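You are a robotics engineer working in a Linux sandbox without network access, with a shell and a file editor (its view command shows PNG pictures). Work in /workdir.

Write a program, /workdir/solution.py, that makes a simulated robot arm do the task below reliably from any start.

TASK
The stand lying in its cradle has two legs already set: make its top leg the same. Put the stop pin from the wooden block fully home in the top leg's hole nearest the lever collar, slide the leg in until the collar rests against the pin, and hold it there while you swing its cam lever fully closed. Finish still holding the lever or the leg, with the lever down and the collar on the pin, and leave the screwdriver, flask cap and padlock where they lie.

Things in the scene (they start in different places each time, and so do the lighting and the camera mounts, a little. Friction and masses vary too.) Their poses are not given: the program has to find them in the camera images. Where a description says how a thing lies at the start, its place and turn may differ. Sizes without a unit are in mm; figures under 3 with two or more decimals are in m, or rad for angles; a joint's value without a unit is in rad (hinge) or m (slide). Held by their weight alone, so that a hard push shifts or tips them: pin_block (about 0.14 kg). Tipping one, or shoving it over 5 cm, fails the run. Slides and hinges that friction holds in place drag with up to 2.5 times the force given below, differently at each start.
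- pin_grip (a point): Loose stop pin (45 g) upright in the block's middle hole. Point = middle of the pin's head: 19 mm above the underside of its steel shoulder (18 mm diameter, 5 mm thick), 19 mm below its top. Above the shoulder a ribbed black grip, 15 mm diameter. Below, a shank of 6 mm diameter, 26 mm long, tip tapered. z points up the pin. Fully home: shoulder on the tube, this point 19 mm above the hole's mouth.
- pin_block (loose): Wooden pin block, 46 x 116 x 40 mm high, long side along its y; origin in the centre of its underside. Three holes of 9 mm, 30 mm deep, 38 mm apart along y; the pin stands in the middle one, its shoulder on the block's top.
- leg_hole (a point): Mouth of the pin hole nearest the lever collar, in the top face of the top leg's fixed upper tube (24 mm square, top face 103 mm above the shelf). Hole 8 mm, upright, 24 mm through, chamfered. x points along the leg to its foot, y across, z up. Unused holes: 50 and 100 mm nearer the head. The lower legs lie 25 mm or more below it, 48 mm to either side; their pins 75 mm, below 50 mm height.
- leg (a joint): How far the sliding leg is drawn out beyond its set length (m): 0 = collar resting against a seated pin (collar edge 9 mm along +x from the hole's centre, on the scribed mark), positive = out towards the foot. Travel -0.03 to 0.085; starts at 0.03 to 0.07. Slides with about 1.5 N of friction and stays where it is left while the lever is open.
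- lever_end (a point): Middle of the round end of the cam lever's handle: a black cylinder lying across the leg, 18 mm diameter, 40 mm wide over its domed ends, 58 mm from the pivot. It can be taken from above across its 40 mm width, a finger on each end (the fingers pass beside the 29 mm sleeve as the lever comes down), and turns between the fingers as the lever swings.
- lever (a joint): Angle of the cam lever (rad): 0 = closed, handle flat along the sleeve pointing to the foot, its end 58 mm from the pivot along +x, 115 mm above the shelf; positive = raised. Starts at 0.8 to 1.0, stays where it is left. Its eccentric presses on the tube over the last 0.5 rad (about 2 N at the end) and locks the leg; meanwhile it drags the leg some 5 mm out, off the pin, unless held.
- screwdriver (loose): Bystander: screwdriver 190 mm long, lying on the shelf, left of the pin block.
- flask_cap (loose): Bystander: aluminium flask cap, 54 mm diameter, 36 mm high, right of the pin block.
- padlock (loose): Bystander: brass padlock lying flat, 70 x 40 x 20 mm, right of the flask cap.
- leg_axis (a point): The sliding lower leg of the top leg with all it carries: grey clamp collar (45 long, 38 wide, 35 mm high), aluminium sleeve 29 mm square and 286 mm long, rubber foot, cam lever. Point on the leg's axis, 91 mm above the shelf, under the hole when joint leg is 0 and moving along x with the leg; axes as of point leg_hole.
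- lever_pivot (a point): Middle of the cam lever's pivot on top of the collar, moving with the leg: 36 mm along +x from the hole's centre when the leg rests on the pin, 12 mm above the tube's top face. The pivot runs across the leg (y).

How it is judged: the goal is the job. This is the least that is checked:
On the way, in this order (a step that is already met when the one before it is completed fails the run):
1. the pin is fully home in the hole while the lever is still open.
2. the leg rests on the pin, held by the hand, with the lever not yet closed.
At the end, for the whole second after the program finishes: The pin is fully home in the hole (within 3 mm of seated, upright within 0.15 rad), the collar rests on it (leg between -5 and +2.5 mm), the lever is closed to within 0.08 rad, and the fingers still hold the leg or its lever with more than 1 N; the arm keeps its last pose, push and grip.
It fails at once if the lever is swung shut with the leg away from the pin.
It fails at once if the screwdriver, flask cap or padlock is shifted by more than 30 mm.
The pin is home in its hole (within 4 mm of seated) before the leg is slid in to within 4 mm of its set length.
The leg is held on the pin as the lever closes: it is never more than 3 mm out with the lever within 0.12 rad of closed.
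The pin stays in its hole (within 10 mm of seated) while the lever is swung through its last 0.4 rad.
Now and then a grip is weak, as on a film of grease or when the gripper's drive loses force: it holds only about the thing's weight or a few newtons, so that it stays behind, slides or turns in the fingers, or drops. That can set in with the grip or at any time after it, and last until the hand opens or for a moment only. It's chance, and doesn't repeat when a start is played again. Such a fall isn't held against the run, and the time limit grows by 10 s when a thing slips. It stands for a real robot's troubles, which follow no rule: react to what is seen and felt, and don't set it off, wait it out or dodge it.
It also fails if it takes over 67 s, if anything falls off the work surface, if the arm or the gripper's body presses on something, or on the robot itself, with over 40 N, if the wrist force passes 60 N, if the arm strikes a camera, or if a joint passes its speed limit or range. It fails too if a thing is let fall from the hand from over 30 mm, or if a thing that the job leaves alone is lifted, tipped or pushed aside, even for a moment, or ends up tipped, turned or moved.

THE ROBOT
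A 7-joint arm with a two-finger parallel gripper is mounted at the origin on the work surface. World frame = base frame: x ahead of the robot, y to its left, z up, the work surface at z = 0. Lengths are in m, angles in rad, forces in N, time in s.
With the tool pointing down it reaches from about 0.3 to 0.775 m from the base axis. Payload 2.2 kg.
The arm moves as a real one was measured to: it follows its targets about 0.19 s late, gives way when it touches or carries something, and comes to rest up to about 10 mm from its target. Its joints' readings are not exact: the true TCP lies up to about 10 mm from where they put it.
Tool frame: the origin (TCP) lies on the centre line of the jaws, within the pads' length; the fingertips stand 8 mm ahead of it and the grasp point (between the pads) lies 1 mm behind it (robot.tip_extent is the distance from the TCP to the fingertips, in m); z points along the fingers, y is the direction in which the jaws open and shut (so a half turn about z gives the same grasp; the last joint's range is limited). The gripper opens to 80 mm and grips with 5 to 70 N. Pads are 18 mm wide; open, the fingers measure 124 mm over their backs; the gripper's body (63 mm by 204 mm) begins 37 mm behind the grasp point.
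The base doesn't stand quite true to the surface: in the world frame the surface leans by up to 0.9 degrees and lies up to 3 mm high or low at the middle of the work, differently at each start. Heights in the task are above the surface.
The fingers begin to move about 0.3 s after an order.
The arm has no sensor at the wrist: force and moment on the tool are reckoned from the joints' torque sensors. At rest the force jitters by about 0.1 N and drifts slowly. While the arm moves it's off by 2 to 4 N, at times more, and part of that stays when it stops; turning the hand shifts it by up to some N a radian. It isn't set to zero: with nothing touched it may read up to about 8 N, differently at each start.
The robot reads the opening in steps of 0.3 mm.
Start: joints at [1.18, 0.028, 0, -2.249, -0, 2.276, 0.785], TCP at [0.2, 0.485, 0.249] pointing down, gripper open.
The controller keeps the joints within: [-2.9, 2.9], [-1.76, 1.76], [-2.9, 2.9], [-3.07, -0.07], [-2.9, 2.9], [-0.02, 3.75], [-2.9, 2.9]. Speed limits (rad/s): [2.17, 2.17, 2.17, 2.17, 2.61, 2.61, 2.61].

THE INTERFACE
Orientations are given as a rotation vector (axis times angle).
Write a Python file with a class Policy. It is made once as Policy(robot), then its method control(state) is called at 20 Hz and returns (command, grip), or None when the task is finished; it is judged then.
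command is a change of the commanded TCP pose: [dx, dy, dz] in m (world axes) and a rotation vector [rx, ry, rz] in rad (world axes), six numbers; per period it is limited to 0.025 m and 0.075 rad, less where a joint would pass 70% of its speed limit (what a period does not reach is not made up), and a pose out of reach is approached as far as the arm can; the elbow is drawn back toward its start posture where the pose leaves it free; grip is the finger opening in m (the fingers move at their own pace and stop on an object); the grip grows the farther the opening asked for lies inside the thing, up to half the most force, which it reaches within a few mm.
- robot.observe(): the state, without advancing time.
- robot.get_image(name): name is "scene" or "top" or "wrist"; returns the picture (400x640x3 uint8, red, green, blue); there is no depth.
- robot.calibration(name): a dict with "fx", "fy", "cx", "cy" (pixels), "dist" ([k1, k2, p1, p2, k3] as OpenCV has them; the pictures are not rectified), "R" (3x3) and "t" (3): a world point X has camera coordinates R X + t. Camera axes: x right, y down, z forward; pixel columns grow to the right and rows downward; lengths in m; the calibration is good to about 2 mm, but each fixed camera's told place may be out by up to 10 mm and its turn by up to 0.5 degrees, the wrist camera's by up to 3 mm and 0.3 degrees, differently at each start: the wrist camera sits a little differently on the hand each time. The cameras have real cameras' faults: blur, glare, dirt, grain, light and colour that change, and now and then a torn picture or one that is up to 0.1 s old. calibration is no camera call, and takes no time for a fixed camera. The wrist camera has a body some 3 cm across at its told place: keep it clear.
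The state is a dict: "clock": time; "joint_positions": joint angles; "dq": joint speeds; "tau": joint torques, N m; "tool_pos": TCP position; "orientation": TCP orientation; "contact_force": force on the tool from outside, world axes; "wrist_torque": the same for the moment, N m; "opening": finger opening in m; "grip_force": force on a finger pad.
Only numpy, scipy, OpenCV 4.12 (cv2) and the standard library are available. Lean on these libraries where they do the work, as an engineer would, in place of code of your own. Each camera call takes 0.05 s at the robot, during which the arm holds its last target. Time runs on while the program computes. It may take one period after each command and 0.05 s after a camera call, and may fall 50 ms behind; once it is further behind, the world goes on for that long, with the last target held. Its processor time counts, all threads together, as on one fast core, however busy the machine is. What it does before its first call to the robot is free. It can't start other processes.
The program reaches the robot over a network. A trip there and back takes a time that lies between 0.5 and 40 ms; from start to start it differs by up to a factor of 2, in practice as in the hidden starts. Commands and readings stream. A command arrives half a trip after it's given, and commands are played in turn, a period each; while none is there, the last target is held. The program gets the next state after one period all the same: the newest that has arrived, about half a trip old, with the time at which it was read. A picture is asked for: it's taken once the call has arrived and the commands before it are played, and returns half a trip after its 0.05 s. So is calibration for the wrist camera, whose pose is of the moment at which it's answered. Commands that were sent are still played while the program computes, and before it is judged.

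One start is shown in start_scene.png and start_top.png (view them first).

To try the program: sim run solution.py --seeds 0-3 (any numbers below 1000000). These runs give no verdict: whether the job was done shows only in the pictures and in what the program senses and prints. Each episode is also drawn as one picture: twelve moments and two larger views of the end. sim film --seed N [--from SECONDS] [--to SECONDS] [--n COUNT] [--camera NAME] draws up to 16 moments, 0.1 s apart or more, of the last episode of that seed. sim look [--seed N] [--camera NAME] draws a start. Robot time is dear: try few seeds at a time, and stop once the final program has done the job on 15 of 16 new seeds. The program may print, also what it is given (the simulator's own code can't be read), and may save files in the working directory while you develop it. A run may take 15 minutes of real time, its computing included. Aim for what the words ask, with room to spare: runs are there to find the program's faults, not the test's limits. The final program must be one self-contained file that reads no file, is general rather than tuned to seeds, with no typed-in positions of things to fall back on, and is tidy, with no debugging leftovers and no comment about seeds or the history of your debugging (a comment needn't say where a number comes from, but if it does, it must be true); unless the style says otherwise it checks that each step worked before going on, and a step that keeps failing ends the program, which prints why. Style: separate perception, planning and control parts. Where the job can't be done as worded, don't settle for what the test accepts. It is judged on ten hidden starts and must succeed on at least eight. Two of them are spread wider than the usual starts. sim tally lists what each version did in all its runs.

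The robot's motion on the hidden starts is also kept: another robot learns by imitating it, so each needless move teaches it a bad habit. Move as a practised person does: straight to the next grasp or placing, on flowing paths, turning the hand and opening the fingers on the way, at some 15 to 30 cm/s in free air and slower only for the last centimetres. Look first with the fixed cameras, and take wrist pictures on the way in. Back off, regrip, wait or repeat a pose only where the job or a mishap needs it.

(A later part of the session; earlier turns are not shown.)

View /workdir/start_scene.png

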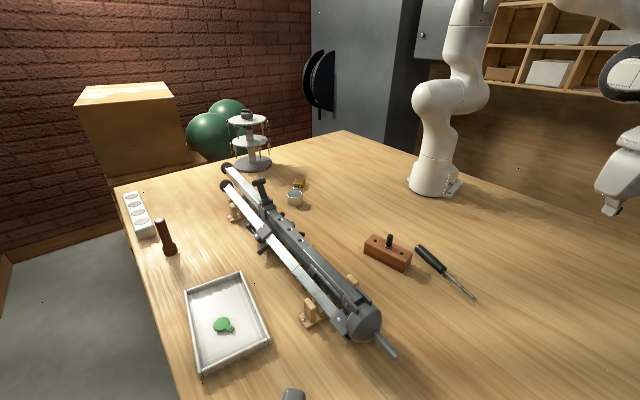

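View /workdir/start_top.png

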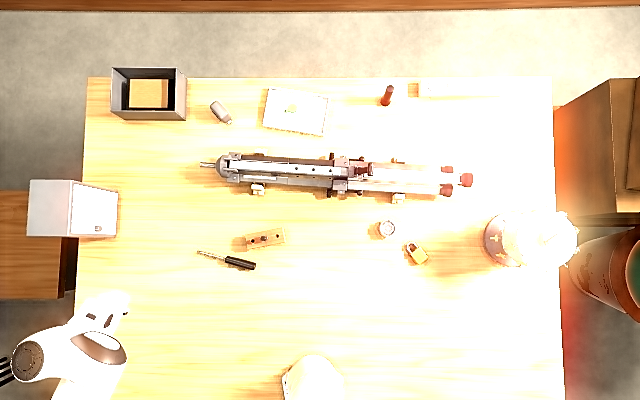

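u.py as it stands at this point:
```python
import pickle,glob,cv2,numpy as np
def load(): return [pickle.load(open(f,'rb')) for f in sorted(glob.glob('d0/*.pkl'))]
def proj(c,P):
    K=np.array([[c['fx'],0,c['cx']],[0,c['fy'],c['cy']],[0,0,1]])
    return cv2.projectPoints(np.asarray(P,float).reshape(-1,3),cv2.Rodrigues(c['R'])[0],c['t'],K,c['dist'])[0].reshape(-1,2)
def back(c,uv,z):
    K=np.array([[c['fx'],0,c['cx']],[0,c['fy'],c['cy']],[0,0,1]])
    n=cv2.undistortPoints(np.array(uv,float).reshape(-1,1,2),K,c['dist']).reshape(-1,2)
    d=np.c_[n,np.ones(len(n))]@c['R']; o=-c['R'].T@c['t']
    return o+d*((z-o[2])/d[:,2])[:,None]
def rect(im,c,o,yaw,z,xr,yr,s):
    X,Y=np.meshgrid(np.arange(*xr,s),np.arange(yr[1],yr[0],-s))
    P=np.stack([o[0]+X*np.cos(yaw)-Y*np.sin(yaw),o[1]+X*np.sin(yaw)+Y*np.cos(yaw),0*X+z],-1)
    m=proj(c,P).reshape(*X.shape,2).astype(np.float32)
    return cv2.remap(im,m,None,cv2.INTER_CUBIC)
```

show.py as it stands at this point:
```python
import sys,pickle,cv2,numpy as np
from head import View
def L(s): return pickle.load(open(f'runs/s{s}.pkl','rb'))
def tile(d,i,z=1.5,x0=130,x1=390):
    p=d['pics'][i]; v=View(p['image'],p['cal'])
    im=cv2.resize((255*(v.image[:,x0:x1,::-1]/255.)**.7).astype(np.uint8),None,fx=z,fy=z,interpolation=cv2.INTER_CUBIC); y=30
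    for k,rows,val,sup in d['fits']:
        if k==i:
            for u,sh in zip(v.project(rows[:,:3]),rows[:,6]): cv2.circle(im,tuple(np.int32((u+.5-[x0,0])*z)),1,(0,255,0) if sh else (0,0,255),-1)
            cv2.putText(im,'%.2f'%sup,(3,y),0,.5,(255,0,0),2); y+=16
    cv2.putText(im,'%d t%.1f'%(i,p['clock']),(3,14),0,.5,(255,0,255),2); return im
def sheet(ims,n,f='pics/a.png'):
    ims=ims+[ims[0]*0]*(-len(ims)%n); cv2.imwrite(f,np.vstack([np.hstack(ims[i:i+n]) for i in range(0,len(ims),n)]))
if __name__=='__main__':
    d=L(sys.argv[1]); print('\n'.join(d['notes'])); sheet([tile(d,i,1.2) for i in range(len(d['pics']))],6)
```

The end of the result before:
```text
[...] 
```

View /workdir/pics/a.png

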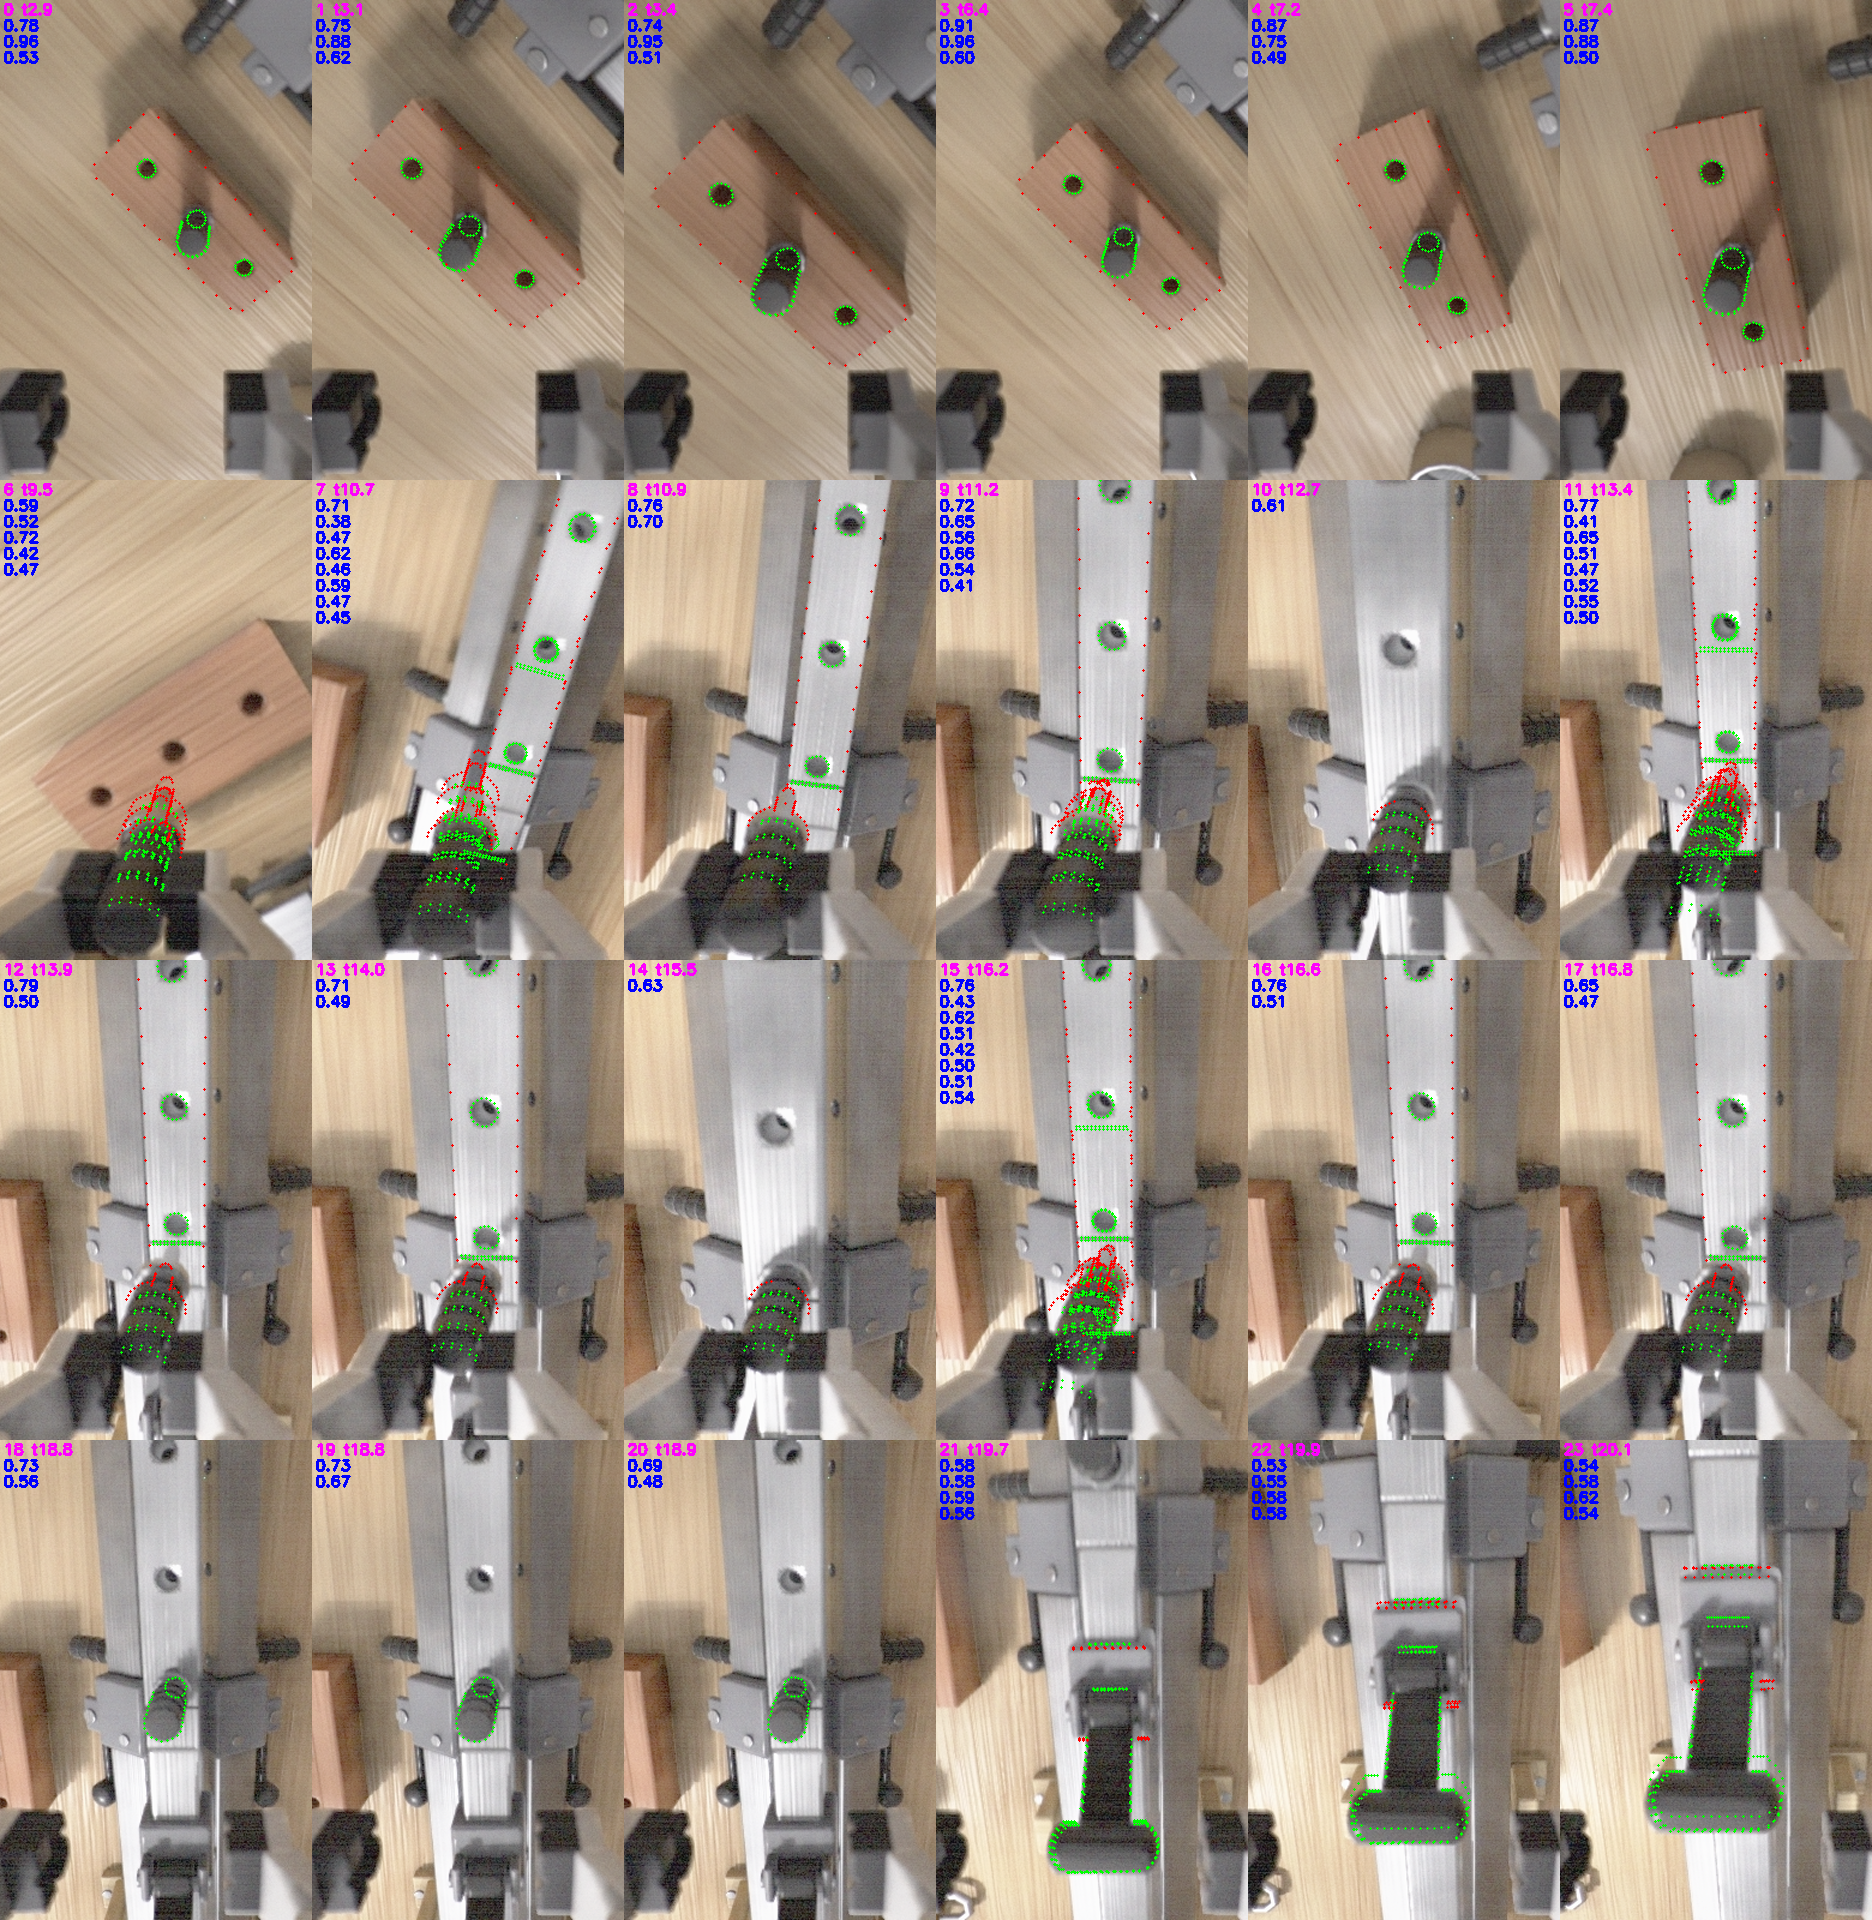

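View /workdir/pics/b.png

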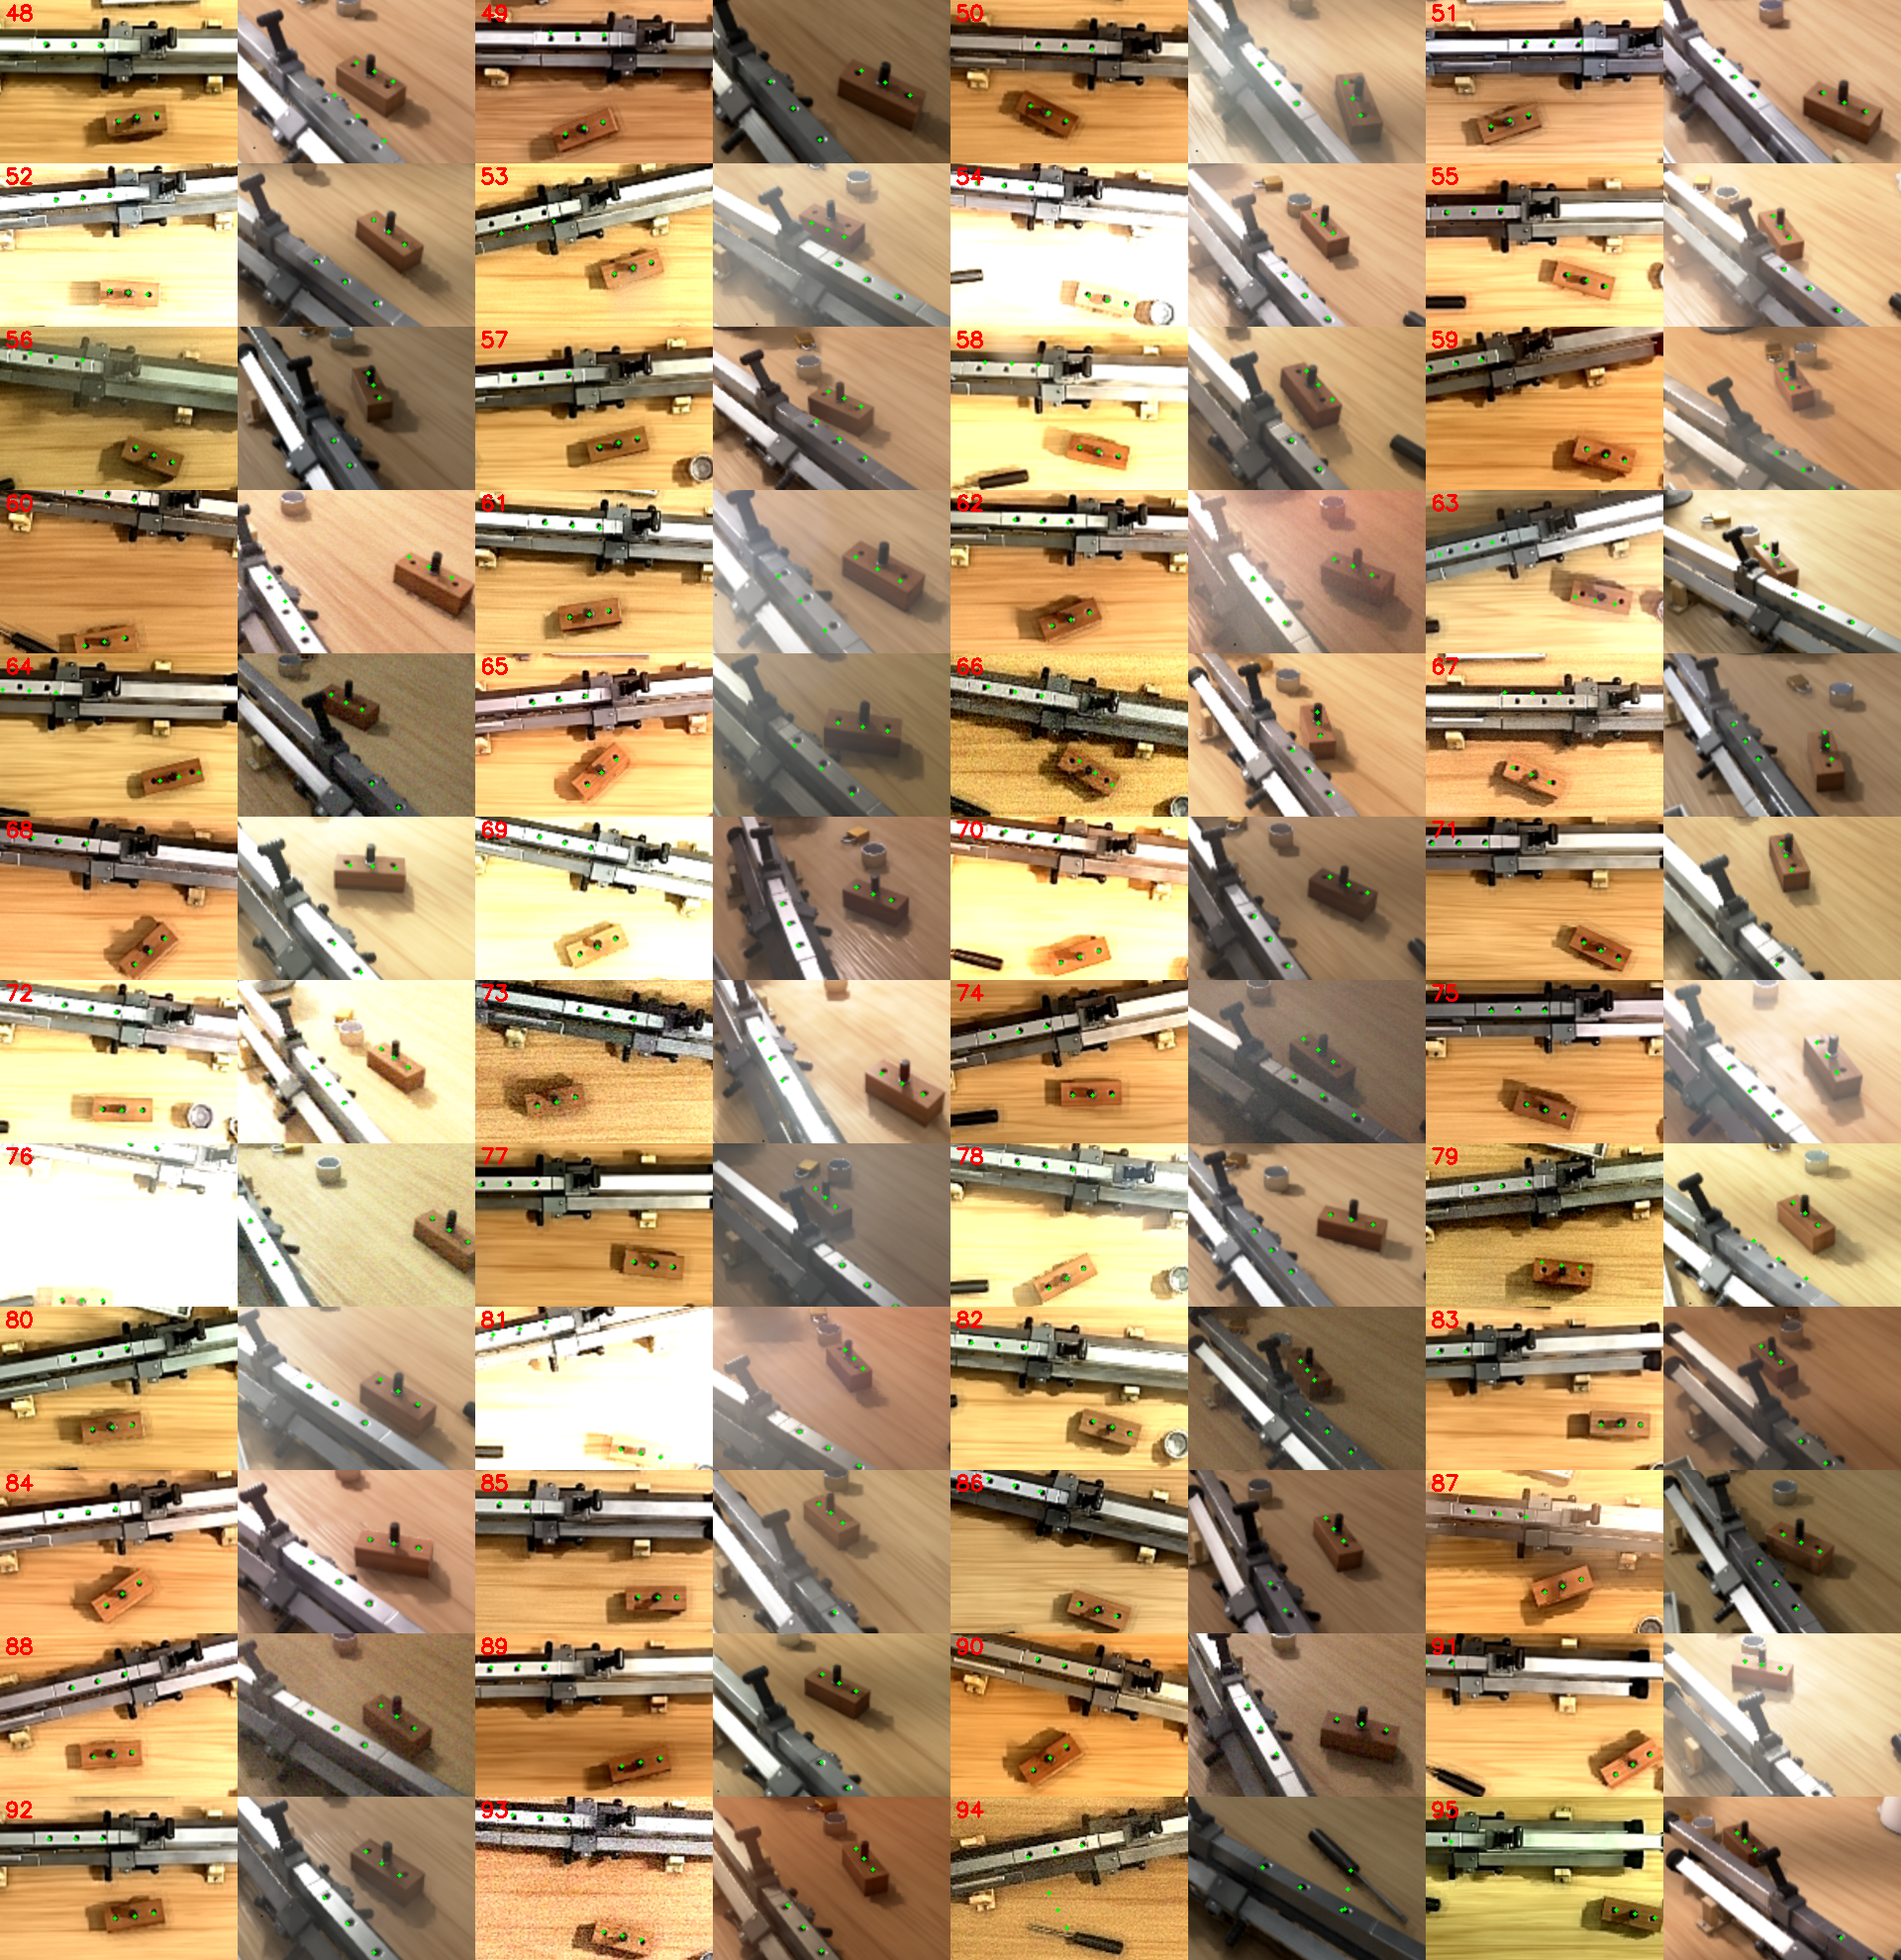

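```bash
cd /workdir; python3 - <<'E'
from u import load
import cv2,numpy as np
d=load()[94]; cv2.imwrite('pics/b.png',cv2.resize(np.hstack([d['top'][0],d['scene'][0]])[...,::-1],None,fx=1.5,fy=1.5))
E
cat > th2.py <<'E'
from show import *
from head import *
np.set_printoptions(precision=2,suppress=True,linewidth=220)
def shade(e,base,axis,r,hs):
    side=unit(cross(axis,e.view.eye-base)); away=cross(axis,side)
    P=np.vstack([arc(base+h*axis,side,away,r,(1.3*np.pi,1.7*np.pi),5)[:,:3] for h in hs])
    return cv2.remap(e.grey,e.view.project(P)[None].astype(np.float32),None,cv2.INTER_LINEAR,borderMode=cv2.BORDER_REPLICATE).mean()
for s,ii in [(s,(3,5,7)) for s in list(range(3,23))+[24,27]]+[(26,(6,8,10)),(29,(6,8,10,14)),(30,(6,10,12,14))]:
    d=L(s); held=[f for f in d['fits'] if len(f[1]) in (84,62)]
    for i in ii:
        p=d['pics'][i]; e=Edges(View(p['image'],p['cal'])); hand=Frame(*p['hand']); fs=[f for f in held if f[0]==i]
        if not fs: continue
        v=fs[0][2]; sh=len(fs[0][1])==84; o=[]
        def outline(values,eye):
            b,a=HeldPin.base_and_axis(values); return held_pin_outline(hand.world(b),hand.axes@a,eye,sh)
        for k in (-1,0,1,2,3):
            f=e.fit(outline,v+[0,0,.008*k,0],[.001,.002,.003,.1],(4,6),HeldPin.SLIPS)
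            b,a=HeldPin.base_and_axis(f.values); b=hand.world(b); a=hand.axes@a
            A,B,C=shade(e,b,a,.009,(.001,.0025)),shade(e,b,a,.0075,(.0075,.0095)),shade(e,b,a,.0075,(.0155,.0175))
            o.append((f.values[2]*1e3,f.support,A-B,B-C))
        o=np.array(o); m=o[:,1]+np.clip(o[:,2],0,.4)-np.clip(o[:,3],0,1)
        k=m.argmax(); print(s,i,'len %.0f margin %.2f (sup-only len %.0f)'%(o[k,0],m[k]-np.sort(m)[-2],o[o[:,1].argmax(),0]),o[:,1],o[:,2],o[:,3])
E
python3 th2.py
```

View /workdir/pics/b.png

```text
3 3 len 22 margin 0.53 (sup-only len 22) [0.46 0.73 0.49 0.28 0.38] [0.1  0.38 0.08 0.24 0.27] [0.08 0.02 0.33 0.22 0.1 ]
3 5 len 22 margin 0.66 (sup-only len 22) [0.46 0.79 0.47 0.27 0.26] [ 0.1   0.39  0.13  0.1  -0.09] [0.11 0.06 0.34 0.11 0.14]
3 7 len 22 margin 0.31 (sup-only len 22) [0.45 0.6  0.57 0.38 0.32] [ 0.03  0.18 -0.02  0.07  0.1 ] [ 0.11  0.02  0.21 -0.03  0.04]
4 3 len 22 margin 0.37 (sup-only len 22) [0.43 0.6  0.37 0.34 0.42] [0.14 0.41 0.09 0.11 0.03] [0.05 0.1  0.36 0.07 0.15]
4 5 len 22 margin 0.43 (sup-only len 22) [0.54 0.78 0.53 0.33 0.38] [ 0.15  0.4   0.18  0.11 -0.24] [0.06 0.11 0.38 0.15 0.23]
4 7 len 22 margin 0.29 (sup-only len 22) [0.57 0.73 0.51 0.43 0.23] [ 0.1   0.25 -0.07  0.15  0.07] [ 0.06  0.08  0.26 -0.1   0.13]
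5 3 len 21 margin 0.33 (sup-only len 21) [0.37 0.69 0.47 0.42 0.38] [0.17 0.43 0.12 0.27 0.38] [0.02 0.09 0.36 0.02 0.09]
5 5 len 21 margin 0.45 (sup-only len 21) [0.45 0.76 0.64 0.5  0.44] [0.18 0.45 0.13 0.26 0.08] [0.04 0.1  0.41 0.15 0.29]
5 7 len 20 margin 0.26 (sup-only len 20) [0.51 0.76 0.59 0.48 0.35] [ 0.16  0.25 -0.05 -0.01  0.04] [ 0.02  0.1   0.27 -0.05  0.  ]
6 3 len 23 margin 0.29 (sup-only len 23) [0.48 0.5  0.42 0.42 0.37] [0.14 0.46 0.05 0.09 0.04] [0.07 0.06 0.45 0.01 0.33]
6 5 len 22 margin 0.17 (sup-only len 22) [0.33 0.45 0.41 0.4  0.26] [ 0.07  0.29 -0.02  0.15  0.06] [ 0.03  0.02  0.28 -0.01  0.15]
6 7 len 22 margin 0.21 (sup-only len 22) [0.59 0.67 0.53 0.38 0.36] [ 0.12  0.21 -0.02  0.02  0.02] [ 0.08  0.04  0.26 -0.08  0.01]
7 3 len 21 margin 0.57 (sup-only len 21) [0.4  0.71 0.39 0.38 0.39] [0.1  0.36 0.07 0.03 0.03] [0.03 0.03 0.32 0.16 0.16]
7 5 len 20 margin 0.48 (sup-only len 20) [0.39 0.67 0.47 0.39 0.29] [ 0.15  0.36  0.01 -0.08  0.08] [ 0.05  0.07  0.35 -0.02  0.06]
7 7 len 21 margin 0.24 (sup-only len 21) [0.48 0.6  0.46 0.28 0.31] [0.08 0.2  0.12 0.2  0.17] [0.04 0.04 0.22 0.08 0.08]
8 3 len 22 margin 0.38 (sup-only len 22) [0.47 0.72 0.49 0.37 0.4 ] [0.23 0.39 0.06 0.12 0.04] [0.02 0.06 0.31 0.4  0.08]
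8 5 len 22 margin 0.20 (sup-only len 22) [0.46 0.54 0.46 0.39 0.4 ] [0.21 0.44 0.15 0.12 0.12] [0.03 0.1  0.4  0.18 0.18]
8 7 len 22 margin 0.08 (sup-only len 22) [0.59 0.64 0.44 0.26 0.34] [0.15 0.23 0.08 0.07 0.06] [0.03 0.08 0.24 0.04 0.03]
9 3 len 22 margin 0.35 (sup-only len 22) [0.36 0.54 0.33 0.36 0.41] [0.09 0.28 0.06 0.05 0.05] [0.03 0.04 0.33 0.33 0.02]
9 5 len 22 margin 0.30 (sup-only len 22) [0.37 0.5  0.38 0.41 0.29] [ 0.15  0.31  0.06 -0.08  0.18] [0.03 0.04 0.27 0.13 0.1 ]
9 7 len 14 margin 0.04 (sup-only len 14) [0.51 0.47 0.36 0.29 0.23] [0.13 0.17 0.07 0.02 0.04] [0.05 0.09 0.13 0.03 0.02]
10 3 len 22 margin 0.55 (sup-only len 22) [0.52 0.78 0.49 0.37 0.36] [0.09 0.42 0.06 0.02 0.02] [0.01 0.03 0.38 0.26 0.26]
10 5 len 21 margin 0.51 (sup-only len 21) [0.59 0.85 0.6  0.51 0.34] [0.12 0.41 0.07 0.02 0.15] [ 0.02  0.06  0.38  0.05 -0.02]
10 7 len 22 margin 0.21 (sup-only len 22) [0.64 0.72 0.6  0.46 0.25] [0.07 0.2  0.02 0.03 0.04] [0.02 0.03 0.23 0.01 0.2 ]
11 3 len 20 margin 0.41 (sup-only len 20) [0.46 0.75 0.4  0.39 0.35] [0.21 0.46 0.1  0.16 0.05] [0.   0.07 0.41 0.48 0.13]
11 5 len 20 margin 0.29 (sup-only len 20) [0.35 0.58 0.38 0.35 0.32] [ 0.23  0.41  0.01 -0.04 -0.12] [ 0.02  0.12  0.4   0.03 -0.02]
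11 7 len 21 margin 0.12 (sup-only len 21) [0.52 0.6  0.45 0.2  0.41] [ 0.19  0.31  0.1  -0.05  0.1 ] [ 0.02  0.09  0.41  0.03 -0.05]
12 3 len 22 margin 0.41 (sup-only len 22) [0.51 0.72 0.47 0.38 0.39] [0.18 0.41 0.03 0.24 0.  ] [0.05 0.06 0.39 0.33 0.19]
12 5 len 22 margin 0.34 (sup-only len 22) [0.46 0.64 0.54 0.4  0.27] [0.17 0.48 0.1  0.23 0.05] [ 0.05  0.07  0.44 -0.02  0.28]
12 7 len 22 margin 0.25 (sup-only len 22) [0.63 0.73 0.59 0.49 0.39] [ 0.16  0.3   0.01  0.03 -0.09] [ 0.12  0.11  0.31 -0.08  0.26]
13 3 len 22 margin 0.19 (sup-only len 22) [0.47 0.59 0.48 0.33 0.36] [ 0.3   0.44  0.1  -0.01  0.07] [ 0.08  0.1   0.48  0.62 -0.05]
13 5 len 22 margin 0.19 (sup-only len 22) [0.44 0.51 0.35 0.47 0.35] [0.25 0.44 0.22 0.08 0.08] [0.12 0.15 0.42 0.07 0.11]
13 7 len 22 margin 0.17 (sup-only len 22) [0.45 0.6  0.31 0.36 0.47] [ 0.22  0.37  0.04 -0.02  0.26] [0.12 0.1  0.33 0.02 0.02]
14 3 len 23 margin 0.36 (sup-only len 23) [0.5  0.69 0.44 0.32 0.35] [0.09 0.32 0.14 0.15 0.29] [0.05 0.04 0.26 0.06 0.03]
14 5 len 22 margin 0.46 (sup-only len 22) [0.41 0.64 0.5  0.39 0.4 ] [0.09 0.35 0.18 0.21 0.09] [0.03 0.05 0.3  0.13 0.2 ]
14 7 len 23 margin 0.26 (sup-only len 23) [0.47 0.6  0.43 0.41 0.4 ] [ 0.05  0.16 -0.07  0.05 -0.11] [ 0.05  0.02  0.2  -0.07  0.16]
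15 3 len 21 margin 0.38 (sup-only len 21) [0.38 0.65 0.44 0.38 0.34] [0.22 0.45 0.13 0.03 0.04] [0.05 0.12 0.43 0.09 0.05]
15 5 len 21 margin 0.26 (sup-only len 21) [0.39 0.55 0.41 0.35 0.29] [0.26 0.41 0.1  0.24 0.3 ] [0.17 0.16 0.37 0.06 0.14]
15 7 len 22 margin 0.24 (sup-only len 22) [0.37 0.45 0.32 0.24 0.29] [ 0.14  0.25  0.05 -0.02 -0.01] [0.12 0.08 0.29 0.06 0.16]
16 3 len 22 margin 0.50 (sup-only len 22) [0.4  0.67 0.42 0.37 0.37] [0.15 0.37 0.05 0.22 0.03] [0.06 0.05 0.32 0.26 0.2 ]
16 5 len 21 margin 0.48 (sup-only len 21) [0.38 0.62 0.54 0.35 0.35] [0.16 0.4  0.08 0.09 0.25] [0.08 0.09 0.37 0.06 0.15]
16 7 len 22 margin 0.30 (sup-only len 22) [0.55 0.68 0.51 0.42 0.32] [ 0.14  0.29 -0.13  0.03 -0.  ] [ 0.09  0.08  0.3  -0.11  0.01]
17 3 len 20 margin 0.41 (sup-only len 20) [0.42 0.76 0.49 0.4  0.41] [0.18 0.37 0.05 0.16 0.2 ] [0.05 0.14 0.35 0.03 0.03]
17 5 len 20 margin 0.22 (sup-only len 20) [0.4  0.52 0.43 0.35 0.39] [ 0.17  0.36 -0.1  -0.22 -0.04] [ 0.04  0.13  0.34 -0.06 -0.18]
17 7 len 20 margin 0.13 (sup-only len 20) [0.48 0.6  0.42 0.41 0.3 ] [ 0.16  0.22 -0.05  0.06  0.09] [ 0.07  0.11  0.24 -0.07  0.2 ]
18 3 len 20 margin 0.40 (sup-only len 20) [0.39 0.62 0.39 0.29 0.32] [0.1  0.29 0.15 0.22 0.05] [0.01 0.03 0.24 0.18 0.15]
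18 5 len 20 margin 0.38 (sup-only len 20) [0.41 0.61 0.43 0.35 0.42] [0.1  0.35 0.32 0.39 0.13] [0.02 0.04 0.27 0.19 0.26]
18 7 len 20 margin 0.24 (sup-only len 20) [0.4  0.52 0.43 0.36 0.34] [0.07 0.19 0.12 0.08 0.06] [0.02 0.03 0.18 0.08 0.08]
19 3 len 21 margin 0.46 (sup-only len 21) [0.44 0.7  0.41 0.38 0.39] [0.16 0.4  0.08 0.02 0.02] [0.04 0.07 0.36 0.1  0.09]
19 5 len 21 margin 0.22 (sup-only len 21) [0.38 0.58 0.48 0.39 0.28] [0.16 0.37 0.   0.25 0.07] [ 0.05  0.1   0.36 -0.06  0.13]
19 7 len 22 margin 0.19 (sup-only len 22) [0.52 0.57 0.31 0.34 0.27] [0.08 0.26 0.09 0.02 0.13] [0.01 0.05 0.21 0.07 0.06]
20 3 len 28 margin 0.33 (sup-only len 28) [0.44 0.47 0.72 0.46 0.31] [0.06 0.26 0.39 0.13 0.11] [0.03 0.05 0.1  0.44 0.45]
20 5 len 28 margin 0.23 (sup-only len 28) [0.48 0.46 0.59 0.45 0.35] [0.07 0.26 0.43 0.11 0.1 ] [0.04 0.06 0.1  0.37 0.16]
20 7 len 29 margin 0.01 (sup-only len 29) [0.57 0.62 0.41 0.34 0.48] [0.23 0.24 0.12 0.02 0.1 ] [ 0.07  0.13  0.26  0.04 -0.01]
21 3 len 21 margin 0.46 (sup-only len 21) [0.45 0.72 0.44 0.4  0.37] [0.19 0.44 0.15 0.1  0.09] [0.09 0.1  0.38 0.24 0.22]
21 5 len 21 margin 0.41 (sup-only len 21) [0.44 0.73 0.46 0.39 0.42] [0.19 0.42 0.33 0.25 0.17] [ 0.12  0.12  0.35  0.3  -0.21]
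21 7 len 21 margin 0.29 (sup-only len 21) [0.54 0.64 0.43 0.35 0.3 ] [0.1  0.26 0.17 0.06 0.15] [0.09 0.07 0.24 0.15 0.15]
22 3 len 21 margin 0.48 (sup-only len 21) [0.39 0.66 0.39 0.34 0.39] [0.15 0.45 0.01 0.14 0.  ] [ 0.04  0.08  0.43 -0.01  0.19]
22 5 len 21 margin 0.44 (sup-only len 21) [0.41 0.67 0.59 0.5  0.32] [ 0.16  0.44 -0.06  0.02  0.05] [ 0.05  0.11  0.43 -0.05  0.06]
22 7 len 21 margin 0.37 (sup-only len 21) [0.54 0.72 0.57 0.48 0.3 ] [ 0.1   0.28 -0.25  0.04  0.06] [ 0.06  0.06  0.34 -0.25  0.05]
24 3 len 21 margin 0.33 (sup-only len 21) [0.45 0.69 0.43 0.31 0.37] [0.21 0.46 0.1  0.16 0.03] [0.04 0.14 0.42 0.04 0.26]
24 5 len 21 margin 0.32 (sup-only len 21) [0.42 0.59 0.43 0.3  0.26] [0.23 0.43 0.06 0.07 0.08] [0.14 0.17 0.38 0.03 0.06]
24 7 len 23 margin 0.24 (sup-only len 23) [0.49 0.6  0.48 0.45 0.25] [0.16 0.27 0.07 0.09 0.14] [0.13 0.1  0.32 0.03 0.11]
27 3 len 22 margin 0.54 (sup-only len 22) [0.44 0.76 0.4  0.24 0.38] [0.13 0.42 0.09 0.16 0.01] [0.02 0.08 0.38 0.01 0.21]
27 5 len 21 margin 0.47 (sup-only len 21) [0.45 0.71 0.52 0.33 0.41] [ 0.13  0.44  0.2  -0.3   0.11] [0.03 0.09 0.41 0.21 0.24]
27 7 len 22 margin 0.20 (sup-only len 22) [0.52 0.58 0.48 0.38 0.34] [0.09 0.27 0.03 0.09 0.08] [ 0.03  0.07  0.29 -0.    0.19]
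26 6 len 23 margin 0.34 (sup-only len 23) [0.3  0.5  0.34 0.36 0.33] [0.12 0.26 0.17 0.15 0.07] [0.01 0.02 0.2  0.18 0.12]
26 8 len 22 margin 0.14 (sup-only len 22) [0.3  0.49 0.31 0.34 0.26] [0.07 0.3  0.18 0.06 0.4 ] [0.02 0.03 0.24 0.15 0.04]
26 10 len 23 margin 0.05 (sup-only len 14) [0.36 0.34 0.3  0.22 0.24] [ 0.06  0.13 -0.04  0.06  0.02] [ 0.02  0.01  0.16 -0.03 -0.05]
29 6 len 23 margin 0.38 (sup-only len 23) [0.59 0.7  0.47 0.48 0.45] [0.17 0.41 0.08 0.04 0.04] [0.08 0.04 0.39 0.09 0.09]
29 8 len 25 margin 0.19 (sup-only len 25) [0.54 0.64 0.4  0.4  0.29] [0.14 0.44 0.06 0.46 0.04] [ 0.09  0.05  0.29 -0.02  0.19]
29 10 len 25 margin 0.21 (sup-only len 16) [0.6  0.53 0.46 0.35 0.36] [0.09 0.33 0.01 0.19 0.19] [ 0.07  0.03  0.34 -0.02 -0.01]
29 14 len 24 margin 0.01 (sup-only len 24) [0.56 0.59 0.42 0.39 0.35] [0.19 0.23 0.06 0.16 0.08] [0.06 0.11 0.33 0.01 0.04]
30 6 len 24 margin 0.26 (sup-only len 24) [0.54 0.7  0.54 0.37 0.41] [0.22 0.41 0.11 0.04 0.04] [0.05 0.13 0.4  0.12 0.11]
30 10 len 42 margin 0.21 (sup-only len 42) [0.56 0.6  0.66 0.76 0.58] [-0.05 -0.04  0.15  0.3   0.11] [ 0.17  0.03 -0.01  0.04  0.28]
30 12 len 33 margin 0.02 (sup-only len 42) [0.54 0.55 0.58 0.6  0.56] [-0.03  0.03  0.28  0.5   0.33] [ 0.16 -0.01  0.02  0.18  0.32]
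30 14 len 43 margin 0.23 (sup-only len 43) [0.52 0.47 0.62 0.68 0.44] [-0.05 -0.03  0.12  0.33  0.03] [ 0.13 -0.02 -0.    0.05  0.31]
```

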